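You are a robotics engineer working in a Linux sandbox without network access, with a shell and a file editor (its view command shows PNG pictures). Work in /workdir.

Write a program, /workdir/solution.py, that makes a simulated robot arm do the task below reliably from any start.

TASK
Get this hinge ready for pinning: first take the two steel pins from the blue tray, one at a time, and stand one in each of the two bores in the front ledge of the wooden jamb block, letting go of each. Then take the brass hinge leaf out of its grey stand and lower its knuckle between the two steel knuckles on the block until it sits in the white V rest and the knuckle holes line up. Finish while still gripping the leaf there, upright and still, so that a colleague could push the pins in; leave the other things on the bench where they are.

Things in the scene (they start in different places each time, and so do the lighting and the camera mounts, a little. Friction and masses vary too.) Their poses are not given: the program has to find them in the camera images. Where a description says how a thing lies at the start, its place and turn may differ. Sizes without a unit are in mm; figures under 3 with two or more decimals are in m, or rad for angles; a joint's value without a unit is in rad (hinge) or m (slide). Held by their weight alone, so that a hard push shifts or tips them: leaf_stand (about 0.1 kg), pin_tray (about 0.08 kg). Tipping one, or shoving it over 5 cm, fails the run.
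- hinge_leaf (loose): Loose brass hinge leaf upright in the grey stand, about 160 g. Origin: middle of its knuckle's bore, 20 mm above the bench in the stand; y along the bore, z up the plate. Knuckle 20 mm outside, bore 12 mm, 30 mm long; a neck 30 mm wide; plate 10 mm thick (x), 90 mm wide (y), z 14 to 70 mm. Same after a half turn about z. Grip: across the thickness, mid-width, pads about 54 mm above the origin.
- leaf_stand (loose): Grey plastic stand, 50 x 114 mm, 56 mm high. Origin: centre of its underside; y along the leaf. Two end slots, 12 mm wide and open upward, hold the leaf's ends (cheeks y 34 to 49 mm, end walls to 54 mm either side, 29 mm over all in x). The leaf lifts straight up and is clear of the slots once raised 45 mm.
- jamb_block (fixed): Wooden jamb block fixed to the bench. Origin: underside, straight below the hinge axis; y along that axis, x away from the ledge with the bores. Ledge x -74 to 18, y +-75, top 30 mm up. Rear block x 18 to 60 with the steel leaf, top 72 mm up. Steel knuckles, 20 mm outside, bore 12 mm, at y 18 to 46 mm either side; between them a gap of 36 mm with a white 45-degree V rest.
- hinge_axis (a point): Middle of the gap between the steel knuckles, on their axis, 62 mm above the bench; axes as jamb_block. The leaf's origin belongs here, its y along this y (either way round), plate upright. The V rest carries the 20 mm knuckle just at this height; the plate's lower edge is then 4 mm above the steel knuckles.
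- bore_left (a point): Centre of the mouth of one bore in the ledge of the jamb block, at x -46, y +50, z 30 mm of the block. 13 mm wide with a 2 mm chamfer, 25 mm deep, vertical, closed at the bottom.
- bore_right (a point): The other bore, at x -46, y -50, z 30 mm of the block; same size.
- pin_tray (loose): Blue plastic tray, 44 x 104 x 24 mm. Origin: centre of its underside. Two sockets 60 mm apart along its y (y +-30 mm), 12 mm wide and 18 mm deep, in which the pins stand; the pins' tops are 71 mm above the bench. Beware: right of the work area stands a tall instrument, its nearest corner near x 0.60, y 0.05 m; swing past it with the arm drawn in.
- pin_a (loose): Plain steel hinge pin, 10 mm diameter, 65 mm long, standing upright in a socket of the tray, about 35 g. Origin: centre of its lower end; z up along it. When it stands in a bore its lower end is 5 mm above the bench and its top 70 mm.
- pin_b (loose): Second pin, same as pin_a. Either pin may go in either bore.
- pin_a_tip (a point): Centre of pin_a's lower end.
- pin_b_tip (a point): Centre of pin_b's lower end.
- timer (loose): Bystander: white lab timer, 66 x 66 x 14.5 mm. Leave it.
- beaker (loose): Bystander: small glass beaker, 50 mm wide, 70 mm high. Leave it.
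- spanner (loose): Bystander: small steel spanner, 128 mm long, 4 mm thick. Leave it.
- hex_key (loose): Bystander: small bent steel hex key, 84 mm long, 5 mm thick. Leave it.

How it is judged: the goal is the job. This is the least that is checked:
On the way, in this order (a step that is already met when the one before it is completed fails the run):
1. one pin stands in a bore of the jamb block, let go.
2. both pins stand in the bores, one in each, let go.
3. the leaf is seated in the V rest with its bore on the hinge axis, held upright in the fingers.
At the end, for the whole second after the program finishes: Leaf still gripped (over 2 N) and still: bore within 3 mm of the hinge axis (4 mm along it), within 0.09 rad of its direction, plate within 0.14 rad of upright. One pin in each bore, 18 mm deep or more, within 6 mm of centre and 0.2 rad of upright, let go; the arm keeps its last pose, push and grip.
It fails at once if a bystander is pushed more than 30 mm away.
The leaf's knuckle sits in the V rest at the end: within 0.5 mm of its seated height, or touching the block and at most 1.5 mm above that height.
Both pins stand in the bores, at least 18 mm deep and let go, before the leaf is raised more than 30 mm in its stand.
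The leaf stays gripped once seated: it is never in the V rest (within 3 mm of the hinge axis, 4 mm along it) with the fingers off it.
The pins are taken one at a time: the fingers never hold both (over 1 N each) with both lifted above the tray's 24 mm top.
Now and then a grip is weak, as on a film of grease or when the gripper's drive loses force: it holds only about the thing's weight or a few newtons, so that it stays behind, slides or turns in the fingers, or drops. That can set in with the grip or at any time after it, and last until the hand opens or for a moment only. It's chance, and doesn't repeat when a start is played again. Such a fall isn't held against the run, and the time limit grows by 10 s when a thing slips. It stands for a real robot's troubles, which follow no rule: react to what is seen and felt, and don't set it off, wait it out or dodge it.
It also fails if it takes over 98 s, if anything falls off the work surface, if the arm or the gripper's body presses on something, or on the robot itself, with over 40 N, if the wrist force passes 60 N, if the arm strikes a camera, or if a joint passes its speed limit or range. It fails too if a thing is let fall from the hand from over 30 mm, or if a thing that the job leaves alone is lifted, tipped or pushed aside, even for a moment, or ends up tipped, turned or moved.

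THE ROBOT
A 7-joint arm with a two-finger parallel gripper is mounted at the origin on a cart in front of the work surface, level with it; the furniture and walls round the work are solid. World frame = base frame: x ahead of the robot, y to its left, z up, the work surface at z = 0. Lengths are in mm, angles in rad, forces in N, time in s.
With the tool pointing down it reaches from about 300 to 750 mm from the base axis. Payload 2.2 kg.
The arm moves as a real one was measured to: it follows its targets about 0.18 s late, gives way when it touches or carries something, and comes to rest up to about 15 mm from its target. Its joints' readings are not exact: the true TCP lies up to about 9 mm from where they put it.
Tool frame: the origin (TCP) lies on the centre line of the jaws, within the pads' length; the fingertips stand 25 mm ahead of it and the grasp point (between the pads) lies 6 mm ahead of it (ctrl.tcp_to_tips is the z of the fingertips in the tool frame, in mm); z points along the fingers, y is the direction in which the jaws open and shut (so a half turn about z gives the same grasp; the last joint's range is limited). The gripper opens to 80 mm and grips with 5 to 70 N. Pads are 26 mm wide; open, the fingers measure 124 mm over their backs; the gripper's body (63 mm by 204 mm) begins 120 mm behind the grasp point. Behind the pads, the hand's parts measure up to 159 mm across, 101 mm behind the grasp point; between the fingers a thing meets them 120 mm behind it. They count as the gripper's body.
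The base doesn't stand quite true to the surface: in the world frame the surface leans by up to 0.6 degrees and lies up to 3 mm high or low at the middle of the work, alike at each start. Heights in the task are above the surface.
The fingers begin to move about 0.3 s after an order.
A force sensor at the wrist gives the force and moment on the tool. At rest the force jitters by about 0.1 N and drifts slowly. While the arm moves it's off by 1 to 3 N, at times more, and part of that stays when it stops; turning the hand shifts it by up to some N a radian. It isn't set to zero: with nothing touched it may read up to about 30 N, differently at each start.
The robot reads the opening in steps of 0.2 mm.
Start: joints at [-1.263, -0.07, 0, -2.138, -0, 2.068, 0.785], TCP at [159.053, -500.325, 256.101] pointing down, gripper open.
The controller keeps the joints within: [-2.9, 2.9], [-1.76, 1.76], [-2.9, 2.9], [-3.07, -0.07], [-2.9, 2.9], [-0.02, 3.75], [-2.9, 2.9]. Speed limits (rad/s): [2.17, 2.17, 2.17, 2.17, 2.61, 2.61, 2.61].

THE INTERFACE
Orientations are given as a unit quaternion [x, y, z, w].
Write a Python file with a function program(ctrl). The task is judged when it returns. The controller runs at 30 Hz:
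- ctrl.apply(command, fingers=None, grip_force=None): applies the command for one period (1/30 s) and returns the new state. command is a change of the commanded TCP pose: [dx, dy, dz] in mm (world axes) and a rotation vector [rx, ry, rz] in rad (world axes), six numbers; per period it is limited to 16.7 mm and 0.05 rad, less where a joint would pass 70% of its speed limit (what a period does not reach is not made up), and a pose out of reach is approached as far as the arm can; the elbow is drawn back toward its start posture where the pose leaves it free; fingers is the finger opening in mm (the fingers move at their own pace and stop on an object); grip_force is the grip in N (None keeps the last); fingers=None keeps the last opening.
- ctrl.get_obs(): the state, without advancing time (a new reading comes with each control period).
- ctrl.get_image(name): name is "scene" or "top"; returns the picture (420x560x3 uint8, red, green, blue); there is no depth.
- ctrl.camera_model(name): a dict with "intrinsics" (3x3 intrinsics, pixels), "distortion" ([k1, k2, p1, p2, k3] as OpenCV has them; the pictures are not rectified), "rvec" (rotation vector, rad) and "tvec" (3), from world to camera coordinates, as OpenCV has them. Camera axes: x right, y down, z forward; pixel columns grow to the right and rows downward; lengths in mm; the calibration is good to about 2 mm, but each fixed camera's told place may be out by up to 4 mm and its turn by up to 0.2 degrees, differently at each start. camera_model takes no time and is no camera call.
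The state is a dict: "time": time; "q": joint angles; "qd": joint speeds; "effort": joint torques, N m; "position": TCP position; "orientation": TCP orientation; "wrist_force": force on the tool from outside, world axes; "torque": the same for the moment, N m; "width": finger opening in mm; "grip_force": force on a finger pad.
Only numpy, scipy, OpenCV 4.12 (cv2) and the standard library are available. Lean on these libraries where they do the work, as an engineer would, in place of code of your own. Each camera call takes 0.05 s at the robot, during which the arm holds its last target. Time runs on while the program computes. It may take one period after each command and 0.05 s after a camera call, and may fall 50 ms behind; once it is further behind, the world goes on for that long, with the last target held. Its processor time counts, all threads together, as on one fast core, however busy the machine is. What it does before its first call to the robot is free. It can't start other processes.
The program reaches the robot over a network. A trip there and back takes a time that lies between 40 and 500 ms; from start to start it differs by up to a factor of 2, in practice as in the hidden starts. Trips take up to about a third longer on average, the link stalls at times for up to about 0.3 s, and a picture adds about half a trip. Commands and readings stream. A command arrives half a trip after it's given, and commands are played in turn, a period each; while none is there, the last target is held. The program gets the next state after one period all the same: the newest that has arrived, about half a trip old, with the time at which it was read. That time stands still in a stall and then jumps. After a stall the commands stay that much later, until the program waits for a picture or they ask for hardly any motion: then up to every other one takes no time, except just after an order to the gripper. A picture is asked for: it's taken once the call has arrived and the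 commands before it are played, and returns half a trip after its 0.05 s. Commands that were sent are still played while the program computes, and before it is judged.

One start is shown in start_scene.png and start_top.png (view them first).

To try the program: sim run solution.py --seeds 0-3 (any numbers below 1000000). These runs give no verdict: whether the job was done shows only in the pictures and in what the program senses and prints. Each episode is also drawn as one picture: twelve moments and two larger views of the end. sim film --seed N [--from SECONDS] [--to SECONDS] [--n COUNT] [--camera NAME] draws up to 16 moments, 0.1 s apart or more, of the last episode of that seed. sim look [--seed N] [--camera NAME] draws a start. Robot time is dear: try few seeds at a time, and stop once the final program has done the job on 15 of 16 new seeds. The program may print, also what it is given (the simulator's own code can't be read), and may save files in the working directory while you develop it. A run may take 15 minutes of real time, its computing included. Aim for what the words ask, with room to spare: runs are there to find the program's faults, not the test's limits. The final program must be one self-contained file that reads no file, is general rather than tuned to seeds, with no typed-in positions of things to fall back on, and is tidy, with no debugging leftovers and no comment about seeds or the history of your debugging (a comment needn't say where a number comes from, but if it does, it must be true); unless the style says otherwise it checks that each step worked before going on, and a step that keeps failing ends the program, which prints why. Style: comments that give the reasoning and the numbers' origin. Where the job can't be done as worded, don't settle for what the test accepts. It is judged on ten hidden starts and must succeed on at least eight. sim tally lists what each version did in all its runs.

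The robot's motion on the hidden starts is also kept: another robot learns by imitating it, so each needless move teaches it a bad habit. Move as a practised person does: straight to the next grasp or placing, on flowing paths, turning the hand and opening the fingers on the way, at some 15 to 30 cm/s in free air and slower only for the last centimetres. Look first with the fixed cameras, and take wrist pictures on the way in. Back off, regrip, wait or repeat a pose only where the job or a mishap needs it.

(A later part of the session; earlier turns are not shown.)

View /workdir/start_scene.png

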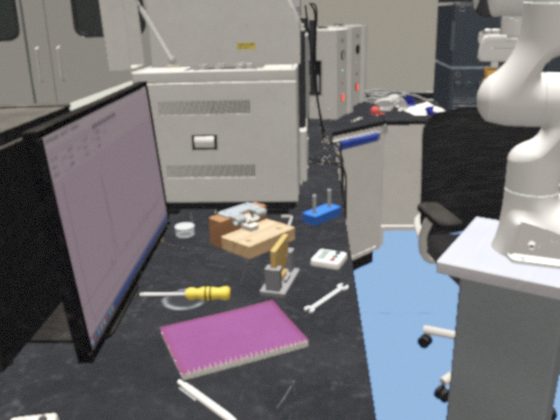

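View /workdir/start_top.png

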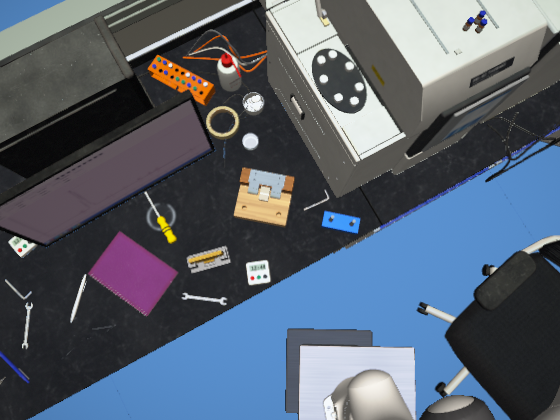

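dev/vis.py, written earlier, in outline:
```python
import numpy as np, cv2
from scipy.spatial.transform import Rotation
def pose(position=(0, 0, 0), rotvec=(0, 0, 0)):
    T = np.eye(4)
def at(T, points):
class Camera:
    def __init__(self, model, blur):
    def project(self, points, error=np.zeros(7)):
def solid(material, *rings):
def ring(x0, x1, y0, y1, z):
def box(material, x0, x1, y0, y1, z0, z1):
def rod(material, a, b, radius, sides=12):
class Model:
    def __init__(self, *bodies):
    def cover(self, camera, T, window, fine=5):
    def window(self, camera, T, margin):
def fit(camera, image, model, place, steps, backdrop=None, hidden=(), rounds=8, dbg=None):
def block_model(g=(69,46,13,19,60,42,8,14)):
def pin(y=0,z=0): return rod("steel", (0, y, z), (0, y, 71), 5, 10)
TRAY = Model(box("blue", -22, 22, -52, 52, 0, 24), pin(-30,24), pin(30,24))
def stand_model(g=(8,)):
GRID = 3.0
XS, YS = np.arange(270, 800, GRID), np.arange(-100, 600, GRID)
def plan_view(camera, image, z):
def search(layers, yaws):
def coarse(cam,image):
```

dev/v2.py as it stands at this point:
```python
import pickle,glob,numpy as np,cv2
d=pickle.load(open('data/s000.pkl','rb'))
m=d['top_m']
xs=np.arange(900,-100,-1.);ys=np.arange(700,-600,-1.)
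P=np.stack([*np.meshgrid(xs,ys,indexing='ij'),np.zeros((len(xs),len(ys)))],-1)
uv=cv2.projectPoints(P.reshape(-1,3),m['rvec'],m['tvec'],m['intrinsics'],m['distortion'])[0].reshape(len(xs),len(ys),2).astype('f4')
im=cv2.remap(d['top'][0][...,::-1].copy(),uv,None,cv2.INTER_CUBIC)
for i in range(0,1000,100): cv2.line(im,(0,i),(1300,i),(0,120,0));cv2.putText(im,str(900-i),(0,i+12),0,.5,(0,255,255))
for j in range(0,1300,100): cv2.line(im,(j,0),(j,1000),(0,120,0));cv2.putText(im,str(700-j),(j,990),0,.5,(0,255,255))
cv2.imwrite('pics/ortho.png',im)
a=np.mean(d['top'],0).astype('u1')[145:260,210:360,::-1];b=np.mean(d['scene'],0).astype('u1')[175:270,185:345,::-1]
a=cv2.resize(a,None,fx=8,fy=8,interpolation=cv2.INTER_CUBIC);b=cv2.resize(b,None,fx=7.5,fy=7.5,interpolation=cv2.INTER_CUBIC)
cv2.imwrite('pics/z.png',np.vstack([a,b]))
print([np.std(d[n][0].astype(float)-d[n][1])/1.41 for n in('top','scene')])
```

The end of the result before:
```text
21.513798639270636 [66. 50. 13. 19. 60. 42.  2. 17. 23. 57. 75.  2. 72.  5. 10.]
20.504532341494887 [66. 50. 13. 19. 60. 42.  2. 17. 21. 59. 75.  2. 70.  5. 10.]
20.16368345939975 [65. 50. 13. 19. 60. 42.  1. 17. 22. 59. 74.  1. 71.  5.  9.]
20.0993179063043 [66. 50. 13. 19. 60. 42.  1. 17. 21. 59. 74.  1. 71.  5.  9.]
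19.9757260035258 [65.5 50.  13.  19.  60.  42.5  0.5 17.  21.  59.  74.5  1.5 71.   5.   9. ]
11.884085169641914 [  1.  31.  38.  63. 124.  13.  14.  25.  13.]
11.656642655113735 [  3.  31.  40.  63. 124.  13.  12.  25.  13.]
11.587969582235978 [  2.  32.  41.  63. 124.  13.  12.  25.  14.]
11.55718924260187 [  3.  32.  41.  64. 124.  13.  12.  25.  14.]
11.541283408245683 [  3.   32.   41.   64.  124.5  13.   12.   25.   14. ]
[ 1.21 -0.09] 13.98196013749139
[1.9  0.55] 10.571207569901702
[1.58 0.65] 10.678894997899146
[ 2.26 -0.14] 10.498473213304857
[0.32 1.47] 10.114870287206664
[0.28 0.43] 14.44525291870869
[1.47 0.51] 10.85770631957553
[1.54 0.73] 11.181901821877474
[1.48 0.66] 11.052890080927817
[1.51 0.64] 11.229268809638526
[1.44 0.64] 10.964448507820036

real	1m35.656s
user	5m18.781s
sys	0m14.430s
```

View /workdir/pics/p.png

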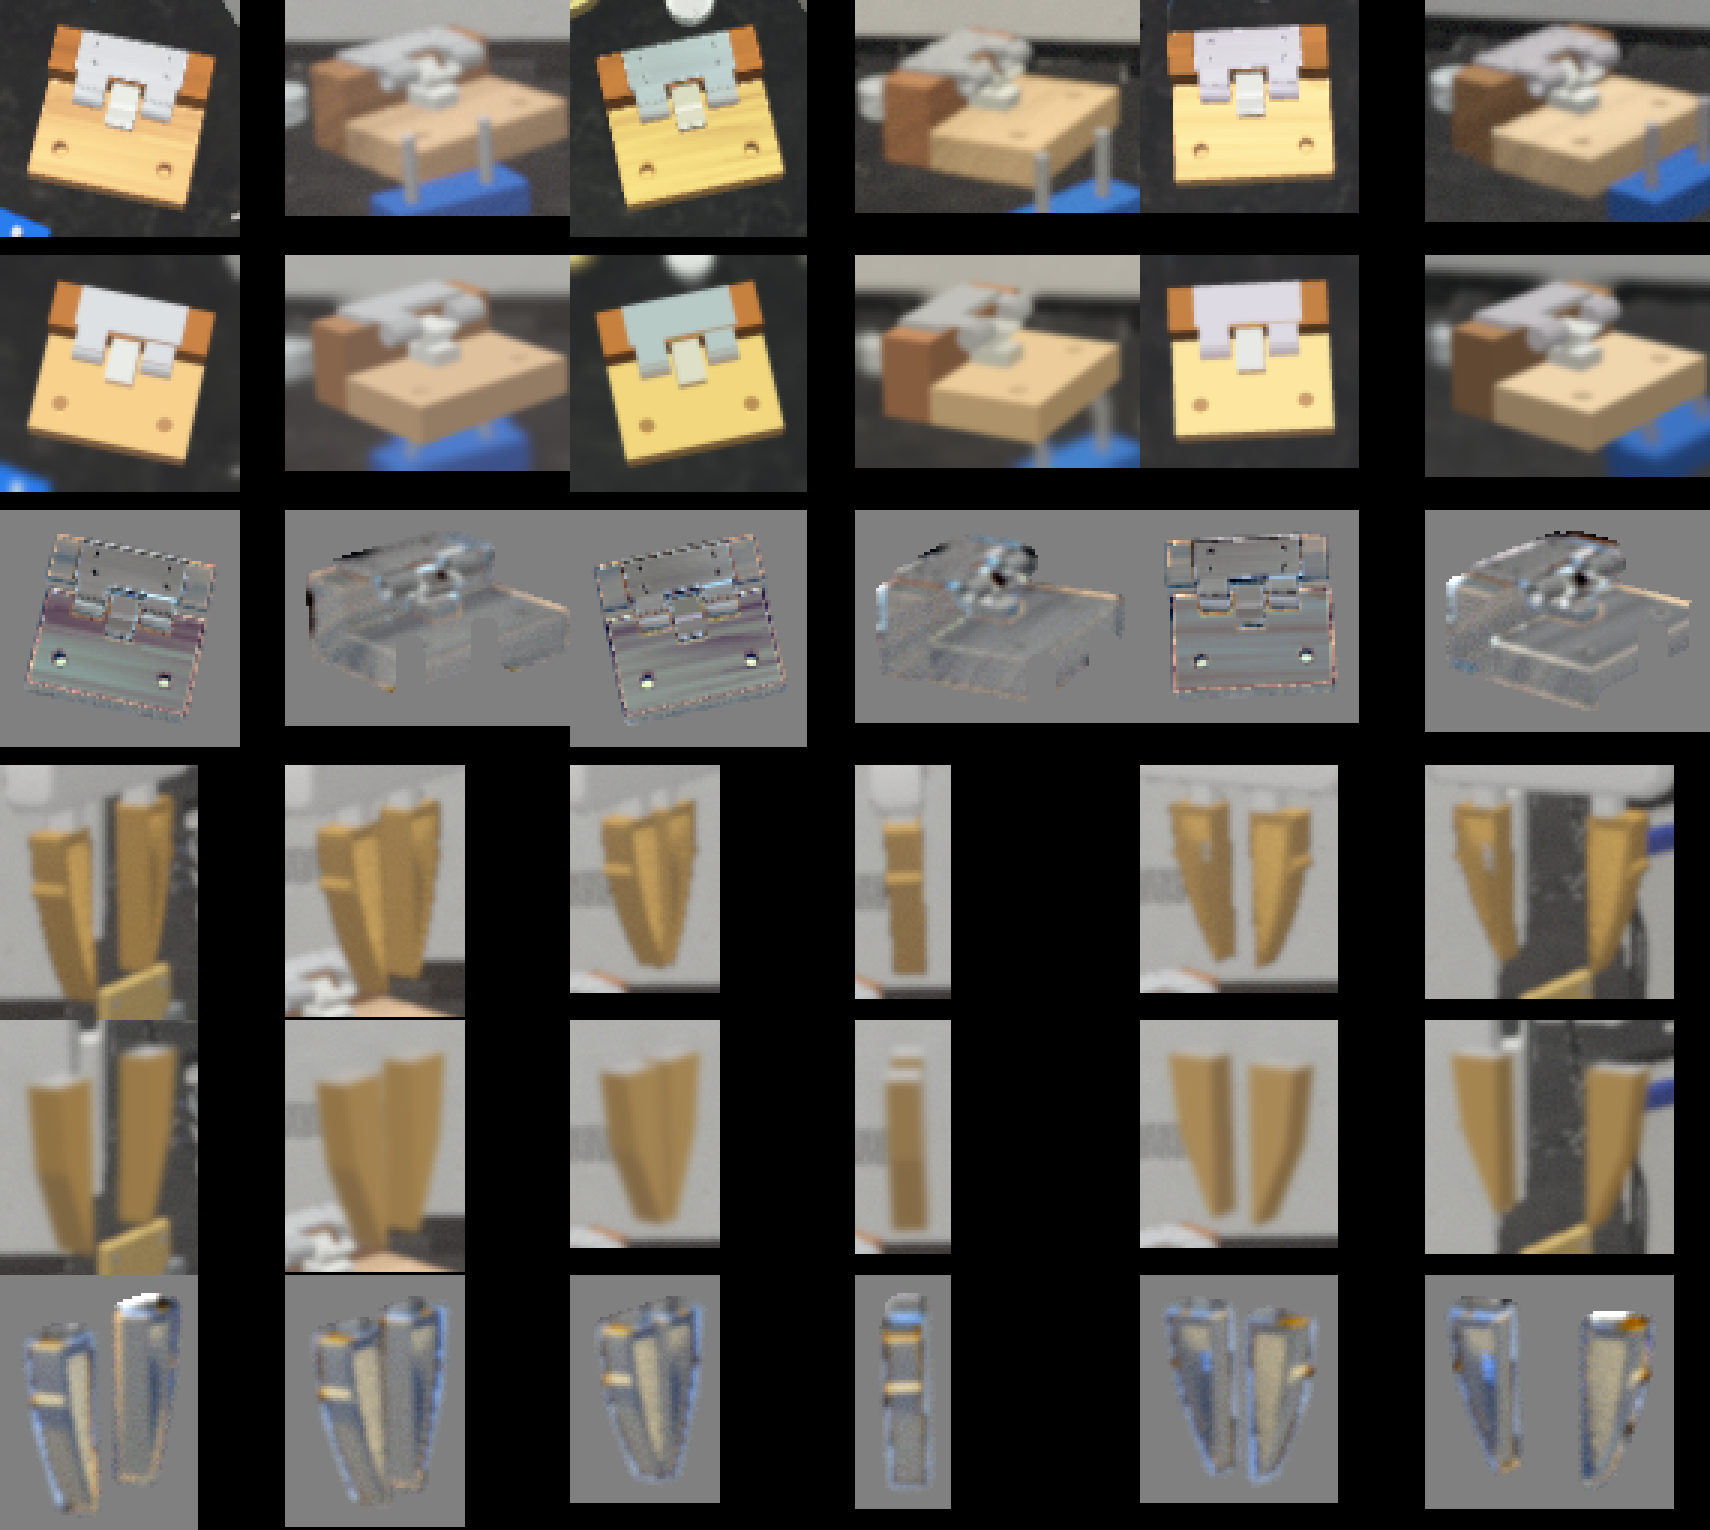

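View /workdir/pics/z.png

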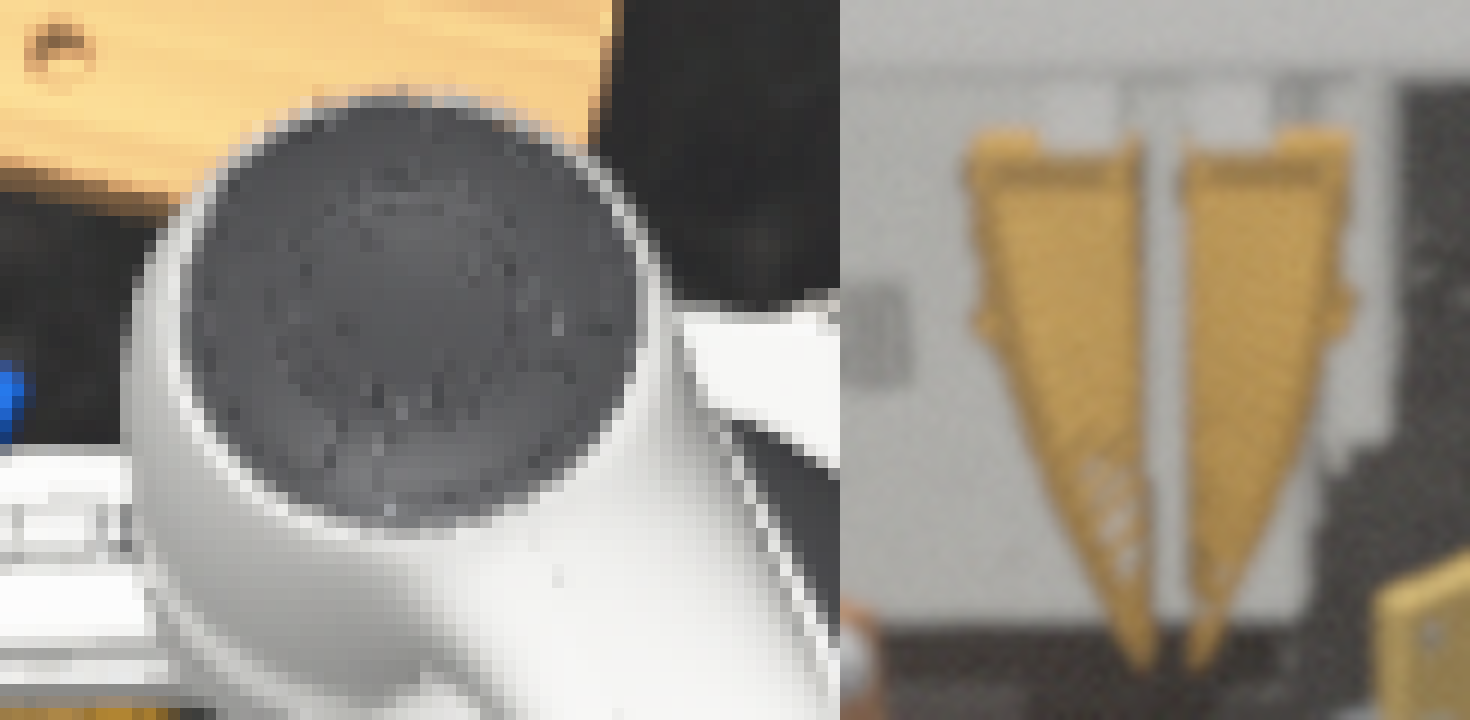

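```bash
cd /workdir; python3 - <<'E'
import pickle,cv2,numpy as np
d=pickle.load(open('/workdir/data/s003.pkl','rb'))
def g(n,x0,y0,w,h,z):
    a=cv2.resize((255*(np.mean(d[n],0)/255)**.7).astype('u1')[y0:y0+h,x0:x0+w,::-1],None,fx=z,fy=z,interpolation=cv2.INTER_CUBIC)
    for x in range(x0,x0+w,20):cv2.putText(a,str(x),((x-x0)*z,12),0,.4,(0,255,255));cv2.line(a,(int((x-x0+.5)*z),0),(int((x-x0+.5)*z),h*z),(0,160,0))
    for y in range(y0,y0+h,20):cv2.putText(a,str(y),(0,(y-y0)*z),0,.4,(0,255,255));cv2.line(a,(0,int((y-y0+.5)*z)),(w*z,int((y-y0+.5)*z)),(0,160,0))
    return a
cv2.imwrite('pics/z.png',np.vstack([g('top',0,40,460,220,4),g('scene',0,40,460,340,4)]))
E
```

View /workdir/pics/z.png

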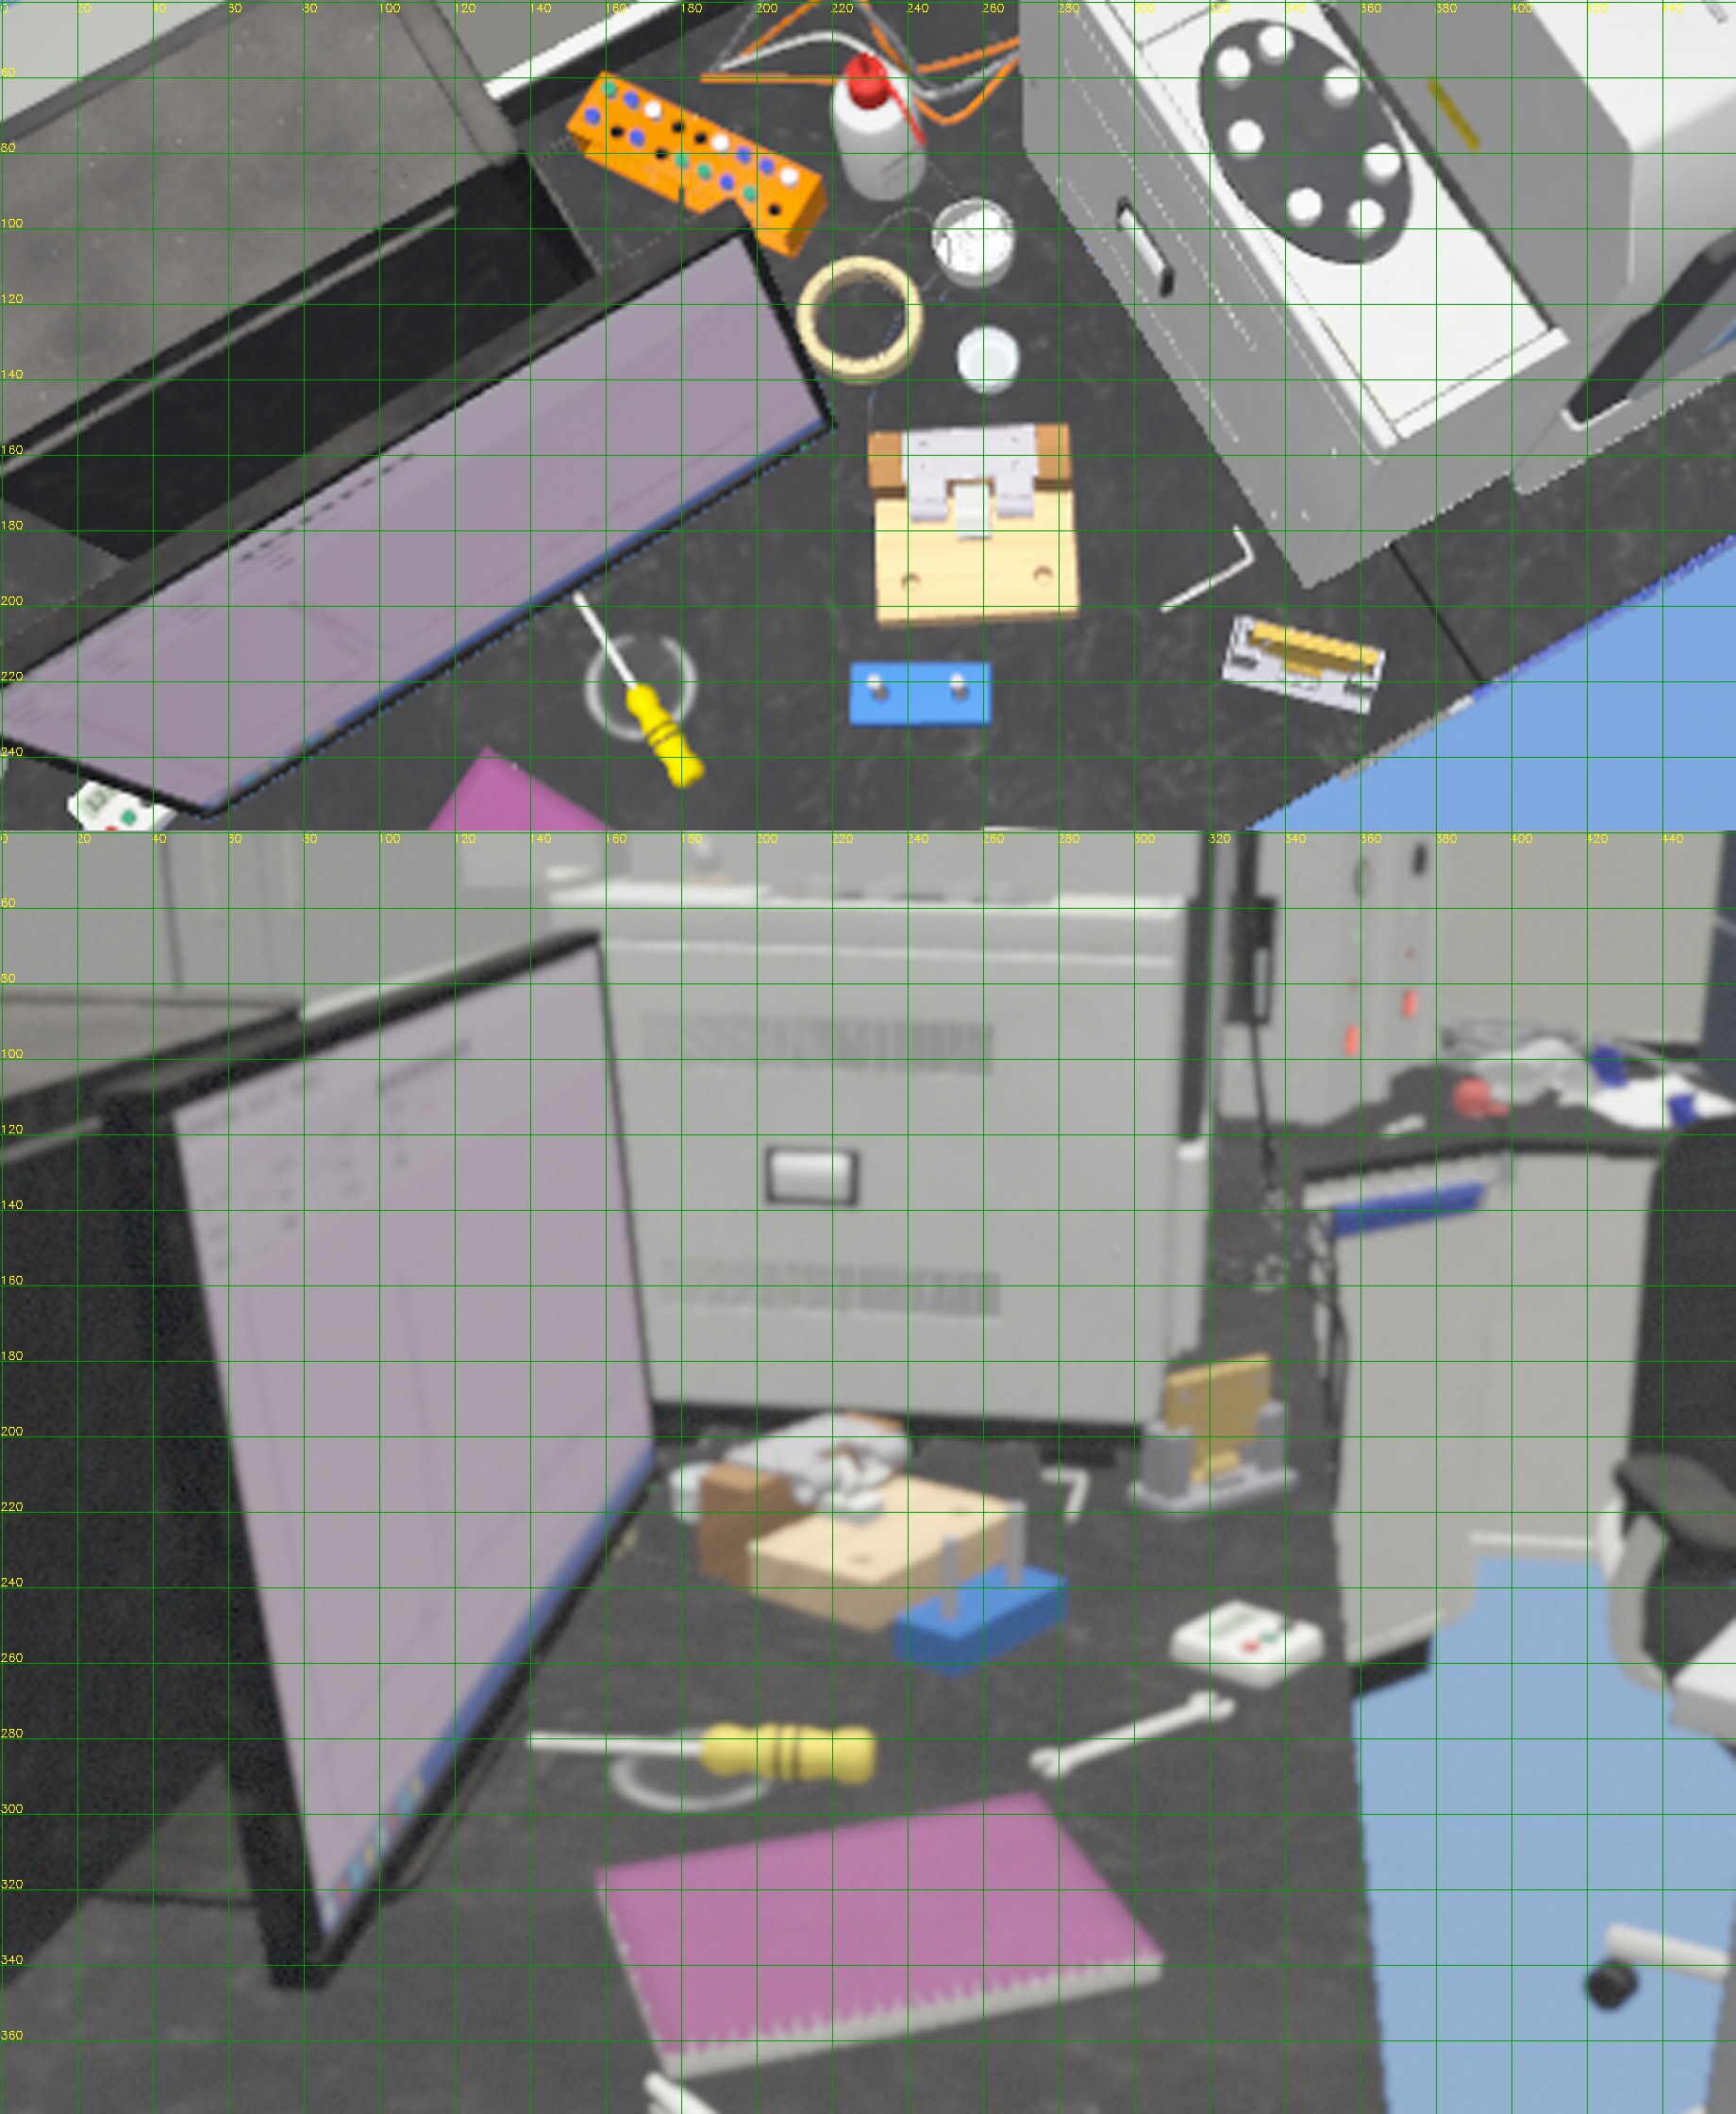

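```bash
cd /workdir; python3 - <<'E'
import sys,pickle;sys.path.insert(0,'dev')
from vis import *
from scipy.optimize import least_squares
d=pickle.load(open('/workdir/data/s003.pkl','rb'));t=Camera(d['top_m'],1);s=Camera(d['scene_m'],1)
for n,a,b in[('inst bottom',(345.5,195),(307,197)),('inst top',(367,158),(311,62)),('inst far bottom',(271,80),(158,190)),('mon bot far',(221,153),(174,211)),('mon top far',(198,100),(158,67)),('mon bot near',(55,256),(85,345))]:
    r=least_squares(lambda p:np.r_[t.project(p)[0]-a,s.project(p)[0]-b],[600,200,100]);print(n,r.x.round(),r.fun.round(1))
E
```

```text
inst bottom [562.  59.  43.] [ 0.3  0.5 -0.5 -0.1]
inst top [566.  60. 387.] [-0.2 -0.4  0.5  0.1]
inst far bottom [911. 262.  40.] [ 1.5  1.8 -2.  -0.7]
mon bot far [686. 411.  71.] [-0.9 -1.2  1.2  0.4]
mon top far [706. 424. 384.] [-1.2 -1.3  1.6  0.7]
mon bot near [401. 862.  70.] [-0.8 -0.9  0.6  0.2]
```

```bash
cd /workdir; cat > dev/core.py <<'E'
from collections import deque

import cv2
import numpy as np
from scipy.spatial.transform import Rotation

PERIOD = 1 / 30
UP = np.array([0.0, 0.0, 1.0])
inv = np.linalg.inv
norm = np.linalg.norm


class Failure(Exception):
    """A step that cannot be made to work; the message says why."""


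# ---------------------------------------------------------------- poses and kinematics

def pose(position=(0, 0, 0), rotvec=(0, 0, 0)):
    T = np.eye(4)
    T[:3, :3] = cv2.Rodrigues(np.array(rotvec, float))[0]
    T[:3, 3] = position
    return T


def at(T, points):
    return np.asarray(points, float) @ T[:3, :3].T + T[:3, 3]


def shifted(T, shift):
    return pose(shift) @ T


def difference(A, B):
    """Shift and turn (world axes) that lead from pose B to pose A."""
    return np.r_[A[:3, 3] - B[:3, 3], Rotation.from_matrix(A[:3, :3] @ B[:3, :3].T).as_rotvec()]


def moved(T, change):
    out = pose(rotvec=change[3:]) @ T
    out[:3, 3] = T[:3, 3] + change[:3]
    return out


def pointing_down(position, yaw):
    return pose(position, UP * yaw) @ pose(rotvec=(np.pi, 0, 0))


def ease(t):
    """Minimum-jerk progress from 0 to 1; its top speed is 1.875 times the mean."""
    t = np.clip(t, 0, 1)
    return t ** 3 * (10 - 15 * t + 6 * t * t)


# The Franka arm's published link table (a, d, quarter turns of twist). With this tool offset it
# gives the TCP that the robot reports.
LINKS = [(0, 333, 0), (0, 0, -1), (0, 316, 1), (82.5, 0, 1), (-82.5, 384, -1), (0, 0, 1), (88, 0, 1)]
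TOOL = pose((0, 0, 287.3), (0, 0, -np.pi / 4))
FLANGE_BEHIND_TCP = 180.3


def link_frames(q):
    T, frames = np.eye(4), []
    for (a, d, twist), c, s in zip(LINKS, np.cos(q), np.sin(q)):
        flat = 1 - abs(twist)
        T = T @ np.array([[c, -s, 0, a], [s * flat, c * flat, -twist, -d * twist],
                          [s * twist, c * twist, flat, d * flat], [0, 0, 0, 1]])
        frames.append(T)
    return np.array(frames)


def tcp(q):
    return link_frames(q)[-1] @ TOOL


def jacobian(q, behind=0.0):
    """In m and rad, for a point that far (mm) behind the TCP."""
    frames = link_frames(q)
    point = at(frames[-1] @ TOOL, (0, 0, -behind))
    axes = frames[:, :3, 2]
    return np.vstack([np.cross(axes, point - frames[:, :3, 3]).T / 1000, axes.T])


METRES = np.array([1e-3] * 3 + [1.0] * 3)


def joints_toward(q, T):
    """One period of the controller's inverse kinematics, which draws joint 3 back by 2.5 %."""
    J = jacobian(q)
    J_inv = np.linalg.pinv(J)
    q = q - 0.025 * q[2] * (np.eye(7) - J_inv @ J)[2]
    for _ in range(2):
        q = q + J_inv @ (difference(T, tcp(q)) * METRES)
    return q


# ---------------------------------------------------------------- shapes, drawn as the cameras see them

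class Camera:
    def __init__(self, ctrl, name, blur):
        model = ctrl.camera_model(name)
        self.ctrl, self.name, self.blur = ctrl, name, blur
        self.K = np.array(model["intrinsics"], float)
        self.distortion = np.array(model["distortion"], float)
        self.T = pose(np.ravel(model["tvec"]), np.ravel(model["rvec"]))
        self.centre = inv(self.T)[:3, 3]

    def picture(self):
        return self.ctrl.get_image(self.name)

    def project(self, points, error=np.zeros(7)):
        """Pixels of world points; error is the camera's own shift, turn and focal scale."""
        local = at(self.T, np.reshape(points, (-1, 3))) * [1 + error[6], 1 + error[6], 1]
        return cv2.projectPoints(local, error[3:6].copy(), error[:3].copy(), self.K, self.distortion)[0][:, 0]

    def across(self, T, shift):
        """T moved parallel to the picture: right and down, in mm."""
        return shifted(T, shift @ self.T[:2, :3])


def solid(material, *rings):
    """Faces (material, corners, outward normal) of a convex body spanned over rings of corners."""
    rings = np.array(rings, float)
    faces = [rings[0], rings[-1]]
    for a, b in zip(rings, rings[1:]):
        faces += [np.array([a[i - 1], a[i], b[i], b[i - 1]]) for i in range(len(a))]
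    normals = np.cross([f[2] - f[0] for f in faces], [f[-1] - f[1] for f in faces])
    middle = rings.mean((0, 1))
    return [(material, f, n / norm(n) * np.sign(n @ (f.mean(0) - middle))) for f, n in zip(faces, normals)]


def ring(x0, x1, y0, y1, z):
    return [(x0, y0, z), (x1, y0, z), (x1, y1, z), (x0, y1, z)]


def box(material, x0, x1, y0, y1, z0, z1):
    return solid(material, ring(x0, x1, y0, y1, z0), ring(x0, x1, y0, y1, z1))


def rod(material, a, b, radius):
    a, b = np.array(a, float), np.array(b, float)
    u, v = np.linalg.svd([b - a])[2][1:]
    angle = np.linspace(0, 2 * np.pi, 12, endpoint=False)[:, None]
    rim = radius * (np.cos(angle) * u + np.sin(angle) * v)
    return solid(material, a + rim, b + rim)


class Shape:
    """Convex bodies, listed so that a later one may hide an earlier one."""

    def __init__(self, *bodies):
        faces = [face for body in bodies for face in body]
        self.points = np.vstack([face[1] for face in faces])
        ends = np.cumsum([len(face[1]) for face in faces])
        self.spans = [slice(a, b) for a, b in zip(np.r_[0, ends], ends)]
        self.normals = np.array([face[2] for face in faces])
        self.anchors = np.array([face[1][0] for face in faces])
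        # A material's colour is taken to be linear in the normal: four unknowns that take up any
        # lighting. Row and column 0 stand for the background.
        materials = sorted({face[0] for face in faces})
        self.shading = np.zeros((len(faces) + 1, 1 + 4 * len(materials)), np.float32)
        self.shading[0, 0] = 1
        for row, (material, _, normal) in zip(self.shading[1:], faces):
            first = 1 + 4 * materials.index(material)
            row[first:first + 4] = np.r_[1, normal]

    def window(self, camera, T, margin=8):
        pixels = camera.project(at(T, self.points))
        low = np.clip(np.floor(pixels.min(0)) - margin, 0, (552, 412)).astype(int)
        high = np.clip(np.ceil(pixels.max(0)) + margin, low + 8, (560, 420)).astype(int)
        return (*low, *(high - low))

    def draw(self, camera, T, window, fine=5):
        """Each pixel's share of the background (plane 0) and of every shading term."""
        x0, y0, w, h = window
        pixels = (camera.project(at(T, self.points)) - (x0, y0) + 0.5) * fine - 0.5
        pixels = np.round(pixels * 16).astype(np.int32)
        facing = ((at(inv(T), camera.centre) - self.anchors) * self.normals).sum(1) > 0
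        labels = np.zeros((h * fine, w * fine), np.uint8)
        for i in np.flatnonzero(facing):
            cv2.fillConvexPoly(labels, pixels[self.spans[i]], int(i + 1), cv2.LINE_8, 4)
        count = len(self.shading)
        cell = (np.arange(h * fine)[:, None] // fine * w + np.arange(w * fine) // fine) * count
        share = np.bincount((cell + labels).ravel(), minlength=h * w * count).astype(np.float32)
        planes = (share.reshape(-1, count) @ self.shading).reshape(h, w, -1) / fine ** 2
        return cv2.GaussianBlur(planes, (0, 0), camera.blur)


# Sizes are the task's; those it leaves out (steel leaf, V rest, stand's foot, fingers' taper) were
# measured in the pictures.
BLOCK = Shape(
    box("rear", 18, 60, -75, 75, 0, 65.5), box("ledge", -74, 18, -75, 75, 0, 30),
    box("rest", -17, 17, -13, 13, 30, 42.5),
    rod("steel", (0, -46, 62), (0, -18, 62), 10), box("steel", 0, 21, -46, -18, 66, 71.5),
    solid("rest", ring(-2, 2, -13, 13, 42.5), ring(-19, 19, -13, 13, 60)),
    box("steel", 21, 60, -50, 50, 65.5, 71.5),
    rod("steel", (0, 18, 62), (0, 46, 62), 10), box("steel", 0, 21, 18, 46, 66, 71.5))
TRAY = Shape(box("blue", -22, 22, -52, 52, 0, 24),
             *[rod("steel", (0, y, 24), (0, y, 71), 5) for y in (-30, 30)])
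STAND = Shape(
    box("grey", -25, 25, -57, 57, 0, 8), box("grey", -14.5, 14.5, -54, -34, 8, 56),
    rod("knuckle", (0, -15, 20), (0, 15, 20), 10), box("brass", -5, 5, -15, 15, 28, 34),
    box("brass", -5, 5, -34, 34, 34, 56), box("grey", -14.5, 14.5, 34, 54, 8, 56),
    box("brass", -5, 5, -45, 45, 56, 90))
SHAPES = {"block": BLOCK, "tray": TRAY, "stand": STAND}


def finger(side, width):
    return solid("finger", *[ring(-13, 13, side * width / 2, side * (width / 2 + thick), z)
                             for z, thick in ((25, 3), (-39, 31), (-95, 40))])


def fit(camera, image, shape, place, steps, backdrop=None, hidden=(), rounds=8, mix=np.eye(3)):
    """Adjust x until the shape, drawn at pose place(x), looks like the picture."""
    x = np.zeros(len(steps))
    window = x0, y0, w, h = shape.window(camera, place(x))
    crop = np.s_[y0:y0 + h, x0:x0 + w]
    seen = (image[crop] @ mix).astype(np.float32)
    clear = np.ones((h, w))
    for other, T in hidden:
        clear *= cv2.erode(other.draw(camera, T, window, 2)[..., 0], np.ones((3, 3))) > 0.95
    weight = clear
    for _ in range(rounds):
        planes = shape.draw(camera, place(x), window)
        if backdrop is None:
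            outside = cv2.erode((planes[..., 0] > 0.97).astype(np.float32), np.ones((3, 3)))[..., None]
            sums = cv2.GaussianBlur(np.dstack([seen, (seen ** 2).mean(2), np.ones((h, w))]) * outside, (0, 0), 1.5)
            sums /= sums[..., 4:] + 1e-6
            behind, doubt = sums[..., :3], (sums[..., 3] - (sums[..., :3] ** 2).mean(2)) * planes[..., 0]
        else:
            behind, doubt = backdrop[crop] @ mix, 0
        terms = planes[..., 1:].reshape(h * w, -1).astype(float)
        weighted = terms.T * weight.ravel()
        colours = np.linalg.solve(weighted @ terms + 0.02 * np.eye(len(weighted)),
                                  weighted @ (seen - planes[..., :1] * behind).reshape(-1, 3))

        def paint(p):
            return (p.reshape(h * w, -1)[:, 1:] @ colours).reshape(h, w, 3) + p[..., :1] * behind

        drawn = paint(planes)
        residual = seen - drawn
        squared = (residual ** 2).mean(2)
        weight = clear / (1 + (squared + 4 * doubt) / 20 ** 2)
        slopes = np.array([paint(shape.draw(camera, place(x + d), window))
                           - paint(shape.draw(camera, place(x - d), window)) for d in np.diag(steps) / 2])
        weighted = (slopes * weight[..., None]).reshape(len(x), -1)
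        change = np.linalg.solve(weighted @ slopes.reshape(len(x), -1).T + np.eye(len(x)),
                                 weighted @ residual.ravel())
        x += np.clip(1.3 * change, -2, 2) * steps
        if abs(change).max() < 0.03:
            break
    inside = planes[..., 0] < 0.97
    count = (inside * clear).sum() + 1
    if DBG is not None: DBG.append((seen@inv(mix), drawn@inv(mix), residual*(inside*clear)[...,None],_))
    return place(x), np.sqrt((squared * inside * clear).sum() / count), count / (inside.sum() + 1)
DBG=None

# ---------------------------------------------------------------- finding things

GRID = 3.0  # mm, about one pixel of the top camera
GRID_X, GRID_Y = np.meshgrid(np.arange(270, 770, GRID), np.arange(-60, 580, GRID), indexing="ij")


def plan_view(camera, image, height):
    """Red, green and blue of the reachable bench, rectified at a given height."""
    points = np.dstack([GRID_X, GRID_Y, np.full_like(GRID_X, height)])
    pixels = camera.project(points).reshape(*GRID_X.shape, 2).astype(np.float32)
    return cv2.remap(image, pixels, None, cv2.INTER_LINEAR).astype(np.float32).transpose(2, 0, 1)


def ramp(value, low, high):
    return np.clip((value - low) / (high - low), 0, 1)


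def search(*layers):
    """Score and pose at which each (feature map, outline) is best filled inside and empty around."""
    gx, gy = np.mgrid[-36:37, -36:37] * GRID
    best = (-np.inf,)
    for yaw in np.radians(np.arange(-90, 90, 6)):
        x, y = gx * np.cos(yaw) + gy * np.sin(yaw), gy * np.cos(yaw) - gx * np.sin(yaw)
        score = 0
        for feature, outline in layers:
            inside = outline(x, y).astype(np.float32)
            rim = cv2.dilate(inside, np.ones((7, 7))) - inside
            score = score + cv2.filter2D(feature, -1, inside / inside.sum() - rim / rim.sum())
        _, top, _, (j, i) = cv2.minMaxLoc(score / len(layers))
        best = max(best, (top, GRID_X[i, j], GRID_Y[i, j], yaw))
    return best[0], pose((best[1], best[2], 0), UP * best[3])


def rough_poses(camera, image):
    r, g, b = plan_view(camera, image, 27)
    warmth = (r - b) / (r + b + 40)
    lit = ramp((r + g + b) / 3, 70, 110)
    r, g, b = plan_view(camera, image, 90)
    brass = ramp(np.minimum(r, g) - b, 50, 110)
    return {
        "block": search((ramp(warmth, 0.06, 0.16),
                         lambda x, y: (abs(y) < 75) & (x > -75) & (x < 72) & ((abs(y) > 48) | (x < -6)))),
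        "tray": search((ramp(-warmth, 0.15, 0.45), lambda x, y: (abs(x) < 23) & (abs(y) < 52))),
        "stand": search((brass, lambda x, y: (abs(x) < 6) & (abs(y) < 45)),
                        (lit, lambda x, y: (abs(x) < 25) & (abs(y) < 57)))}


CAP, CAP_RADIUS = np.array([0, 0, -345.0]), 35.0


def find_cap(camera, image, T):
    """World point of the dark cap on top of the wrist, at the height where T puts it."""
    grey = image.mean(2).astype(np.float32)
    angle = np.linspace(0, 2 * np.pi, 72, endpoint=False)
    rays = np.c_[np.cos(angle), np.sin(angle), 0 * angle] @ T[:3, :3].T
    centre = at(T, CAP)
    near = rays @ (camera.centre - centre) / norm((camera.centre - centre)[:2]) > -0.6
    rays = rays[near]

    def sample(points):
        pixels = camera.project(points).reshape(len(points), -1, 2).astype(np.float32)
        return cv2.remap(grey, pixels, None, cv2.INTER_LINEAR)

    trials = centre + np.mgrid[-18:19:2, -18:19:2].reshape(2, -1).T @ T[:3, :2].T
    contrast = (sample(trials[:, None] + rays[::3] * (CAP_RADIUS + 2))
                - sample(trials[:, None] + rays[::3] * (CAP_RADIUS - 2))).mean(1)
    centre = trials[contrast.argmax()]
    radii = CAP_RADIUS + np.arange(-5, 5.1, 0.25)
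    for _ in range(2):
        profile = sample(centre + rays[:, None] * radii[:, None])
        level = (profile[:, :4].mean(1) + profile.max(1)) / 2
        i = np.maximum((profile > level[:, None]).argmax(1), 1)
        lo, hi = profile[np.arange(len(i)), i - 1], profile[np.arange(len(i)), i]
        edge = radii[i - 1] + 0.25 * (level - lo) / (hi - lo + 1e-6)
        A, weight = np.c_[rays @ T[:3, :2], np.ones(len(rays))], np.ones(len(rays))
        for _ in range(4):
            solution = np.linalg.lstsq(A * weight[:, None], edge * weight, rcond=None)[0]
            weight = 1 / np.sqrt(1 + ((A @ solution - edge) / 0.7) ** 2)
        centre = centre + T[:3, :2] @ solution[:2]
    return centre, contrast.max(), solution[2], np.median(abs(A @ solution - edge))


class World:
    """Where things and the hand truly are, relative to the bench."""
    SPREAD = np.r_[[2.8] * 3, [0.0018] * 3, 0.002, [2.8] * 3, [0.0018] * 3, 0.002,
                   2.0, 0.006, 0.006, [0.004] * 7, 2.0, [30.0] * 6]
    CAMERA = {"scene": slice(0, 7), "top": slice(7, 14)}
    LEAN, JOINTS, CAP_HEIGHT = slice(14, 17), slice(17, 24), 24
    THING = {"block": slice(25, 27), "tray": slice(27, 29), "stand": slice(29, 31)}
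    MIDDLE = {"block": (0, 0, 40), "tray": (0, 0, 25), "stand": (0, 0, 50)}

    def __init__(self, ctrl):
        self.scene, self.top = Camera(ctrl, "scene", 1.0), Camera(ctrl, "top", 0.5)
        self.x, self.P = np.zeros(len(self.SPREAD)), np.diag(self.SPREAD ** 2)
        self.seen = {}

    def bench(self, x):
        height, about_x, about_y = x[self.LEAN]
        return pose((520, 260, height), (about_x, about_y, 0)) @ pose((-520, -260, 0))

    def thing(self, name, x=None):
        x = self.x if x is None else x
        return shifted(self.seen[name], np.r_[x[self.THING[name]], 0])

    def hand(self, q, x=None):
        x = self.x if x is None else x
        return inv(self.bench(x)) @ tcp(q + x[self.JOINTS])

    def pixel(self, camera, point, x):
        return camera.project(at(self.bench(x), point), x[self.CAMERA[camera.name]])[0]

    def apparent(self, camera, T):
        """The pose that the told camera model would draw where the real camera shows T."""
        error = self.x[self.CAMERA[camera.name]]
        return inv(camera.T) @ pose(error[:3], error[3:6]) @ camera.T @ self.bench(self.x) @ T

    def observe(self, camera, seen, locate, noise, tag=''):
        def predict(x):
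            return self.pixel(camera, locate(x), x)

        expected = predict(self.x)
        steps = self.SPREAD / 100
        H = np.array([predict(self.x + d) - expected for d in np.diag(steps)]).T / steps
        S = H @ self.P @ H.T + np.diag(np.square(noise))
        surprise = camera.project(seen)[0] - expected
        if VERB: print('   obs',camera.name,tag,surprise.round(2),np.sqrt(np.diag(S)).round(2))
        if surprise @ inv(S) @ surprise > 5 ** 2:
            return False
        gain = self.P @ H.T @ inv(S)
        self.x, self.P = self.x + gain @ surprise, self.P - gain @ S @ gain.T
        return True

    def in_front_of(self, T):
        reach = norm(T[:2, 3] - self.scene.centre[:2])
        return [(SHAPES[name], self.apparent(self.scene, self.thing(name))) for name in self.seen
                if norm(self.thing(name)[:2, 3] - self.scene.centre[:2]) < reach - 1]

    def survey(self):
        self.plan, self.backdrop = self.top.picture(), self.scene.picture()
        for name, (score, rough) in rough_poses(self.top, self.plan).items():
            if score < 0.4:
                raise Failure(f"the {name} is not to be seen in the top picture")
            self.seen[name] = fit(self.top, self.plan, SHAPES[name],
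                                  lambda x: rough @ pose((x[0], x[1], 0), UP * x[2]), [2, 2, 0.03], rounds=6)[0]
            self.observe(self.top, at(self.seen[name], self.MIDDLE[name]),
                         lambda x: at(self.thing(name, x), self.MIDDLE[name]), [0.15, 0.15],name)
        for name in sorted(self.seen, key=lambda n: norm(self.seen[n][:3, 3] - self.scene.centre)):
            start = self.apparent(self.scene, self.thing(name))
            T, _, visible = fit(self.scene, self.backdrop, SHAPES[name], lambda x: self.scene.across(start, x),
                                [2, 2], hidden=self.in_front_of(self.thing(name)), rounds=10)
            self.observe(self.scene, at(T, self.MIDDLE[name]),
                         lambda x: at(self.thing(name, x), self.MIDDLE[name]), np.array([0.2, 0.35]) / visible,name)

    def sight_cap(self, image, q):
        centre, contrast, radius, scatter = find_cap(self.top, image, self.apparent(self.top, self.hand(q)))
        if VERB: print('   cap %.0f %.2f %.2f'%(contrast,radius,scatter))
        return contrast > 30 and scatter < 1 and self.observe(
            self.top, centre, lambda x: at(self.hand(q, x), CAP + UP * x[self.CAP_HEIGHT]), [0.2, 0.2],'cap')

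    def sight_fingers(self, image, q, width, hidden=()):
        hand = self.hand(q)
        start = self.apparent(self.scene, hand)
        nearer = np.sign(at(inv(start), self.scene.centre)[1])
        T, misfit, visible = fit(self.scene, image, Shape(finger(-nearer, width), finger(nearer, width)),
                                 lambda x: self.scene.across(start, x), [2, 2], self.backdrop,
                                 [*hidden], mix=MIX, rounds=10)
        if VERB: print('   fingers %.1f %.2f'%(misfit,visible))
        middle = (0, 0, -35)
        return self.observe(self.scene, at(T, middle), lambda x: at(self.hand(q, x), middle), [0.2, 0.35],'fing')
VERB=False
MIX=np.eye(3)-0.7/3
E
cat > dev/t3.py <<'E'
import sys,pickle,glob,time;sys.path.insert(0,'dev')
import core;from core import *
from vis import sheet
np.set_printoptions(precision=2,suppress=True,linewidth=200)
class Fake:
    def __init__(s,d):s.d=d
    def camera_model(s,n):return s.d[n+'_m']
    def get_image(s,n):return s.d[n][0]
if __name__=='__main__':
  core.VERB=True
  d=pickle.load(open('data/m0.pkl','rb'));w=World(Fake(d));t=time.time();w.survey();print(time.time()-t);core.DBG=[]
  for ims,o in d['shots']:
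    t=time.time();w.sight_cap(ims['top'],o['q']);w.sight_fingers(ims['scene'],o['q'],o['width'])
    print(time.time()-t,difference(w.hand(o['q']),tcp(o['q']))*[1,1,1,1e3,1e3,1e3],w.x[24],w.thing('block')[:2,3])
  print(w.x/w.SPREAD);sheet(core.DBG,'pics/p.png',2,sz=(95,85))
E
OMP_NUM_THREADS=1 python3 dev/t3.py
```

```text
   obs top block [0. 0.] [10.77 10.41]
   obs top tray [0. 0.] [10.83 10.64]
   obs top stand [0. 0.] [11.09 10.98]
   obs scene tray [3.89 1.11] [2.44 2.05]
   obs scene block [-0.35  0.25] [0.43 0.66]
   obs scene stand [ 0.16 -0.31] [0.5  0.68]
0.720449686050415
   cap 94 34.40 0.32
   obs top cap [ 1.43 -2.46] [2.01 1.68]
   fingers 6.4 1.00
   obs scene fing [ 4.71 -0.14] [0.98 1.42]
0.059243202209472656 [ 1.15 -1.34  0.39  1.02 -2.73 -4.34] -0.3844448436405042 [615.49 254.44]
   cap 64 33.89 0.57
   obs top cap [-0.86 -0.78] [0.39 0.43]
   fingers 5.8 1.00
   obs scene fing [5.63 2.08] [0.91 1.37]
0.060565948486328125 [ 2.25  0.07  4.11  3.98 -8.74 -2.51] -2.042953368027419 [614.56 254.68]
   cap 83 33.84 0.59
   obs top cap [ 0.01 -0.39] [0.3  0.33]
   fingers 5.8 1.00
   obs scene fing [5.15 2.03] [0.83 1.23]
0.04493308067321777 [  2.38   0.86   5.19   3.97 -10.94  -0.64] -2.2305007561805423 [614.01 255.61]
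   cap 85 33.76 0.59
   obs top cap [ 0.07 -0.15] [0.25 0.26]
   fingers 6.9 1.00
   obs scene fing [6.03 1.46] [0.82 1.22]
0.052670955657958984 [  2.5    1.03   5.46   4.09 -11.47  -0.41] -2.305353547380462 [613.97 255.79]
   cap 81 33.77 0.57
   obs top cap [ 0.22 -0.23] [0.24 0.24]
   fingers 6.2 1.00
   obs scene fing [5.39 2.94] [0.82 1.21]
0.08372116088867188 [  2.82   1.1    5.8    4.22 -12.25  -0.38] -2.5343150954989446 [614.13 255.95]
   cap 99 34.16 0.36
   obs top cap [0.29 0.15] [0.27 0.27]
   fingers 8.2 1.00
   obs scene fing [5.01 2.12] [0.82 1.12]
0.0954289436340332 [  3.18   0.84   5.02   4.48 -13.09  -1.03] -2.771537715041835 [614.51 255.72]
   cap 99 33.91 0.33
   obs top cap [-0.26  0.1 ] [0.25 0.25]
   fingers 6.9 1.00
   obs scene fing [6.24 2.64] [0.89 1.22]
0.07074522972106934 [  3.05   1.69   5.55   6.8  -12.06  -0.99] -3.0335755172953687 [614.88 255.77]
   cap 96 33.80 0.32
   obs top cap [-0.18  0.15] [0.23 0.23]
   fingers 7.2 1.00
   obs scene fing [6.2  2.78] [0.89 1.22]
0.0730128288269043 [  3.14   1.89   5.57   6.99 -12.13  -0.68] -3.2526623847282243 [615.07 255.91]
   cap 95 33.76 0.38
   obs top cap [-0.11  0.11] [0.23 0.22]
   fingers 7.1 1.00
   obs scene fing [6.16 2.72] [0.89 1.22]
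0.07753491401672363 [  3.18   2.01   5.58   7.08 -12.16  -0.49] -3.3788386002165067 [615.15 256.  ]
   cap 94 33.74 0.34
   obs top cap [-0.17  0.06] [0.22 0.22]
   fingers 7.1 1.00
   obs scene fing [6.17 2.66] [0.89 1.22]
0.0999753475189209 [  3.25   2.06   5.52   7.15 -12.1   -0.45] -3.5016937172247538 [615.28 256.02]
   cap 95 33.81 0.31
   obs top cap [-0.14  0.1 ] [0.22 0.22]
   fingers 7.0 1.00
   obs scene fing [6.15 2.6 ] [0.89 1.22]
0.10678911209106445 [  3.29   2.15   5.48   7.2  -12.08  -0.33] -3.616405381251828 [615.37 256.08]
[ 0.69  0.1  -0.35 -0.08  0.44 -0.15  0.36  0.19 -1.38 -1.93  1.21  0.18  0.02  1.13 -0.15 -0.15  0.42  0.02 -1.03 -0.05  1.74  0.06  0.09  0.   -1.81 -0.25  0.04 -0.23  0.   -0.22  0.06]
```

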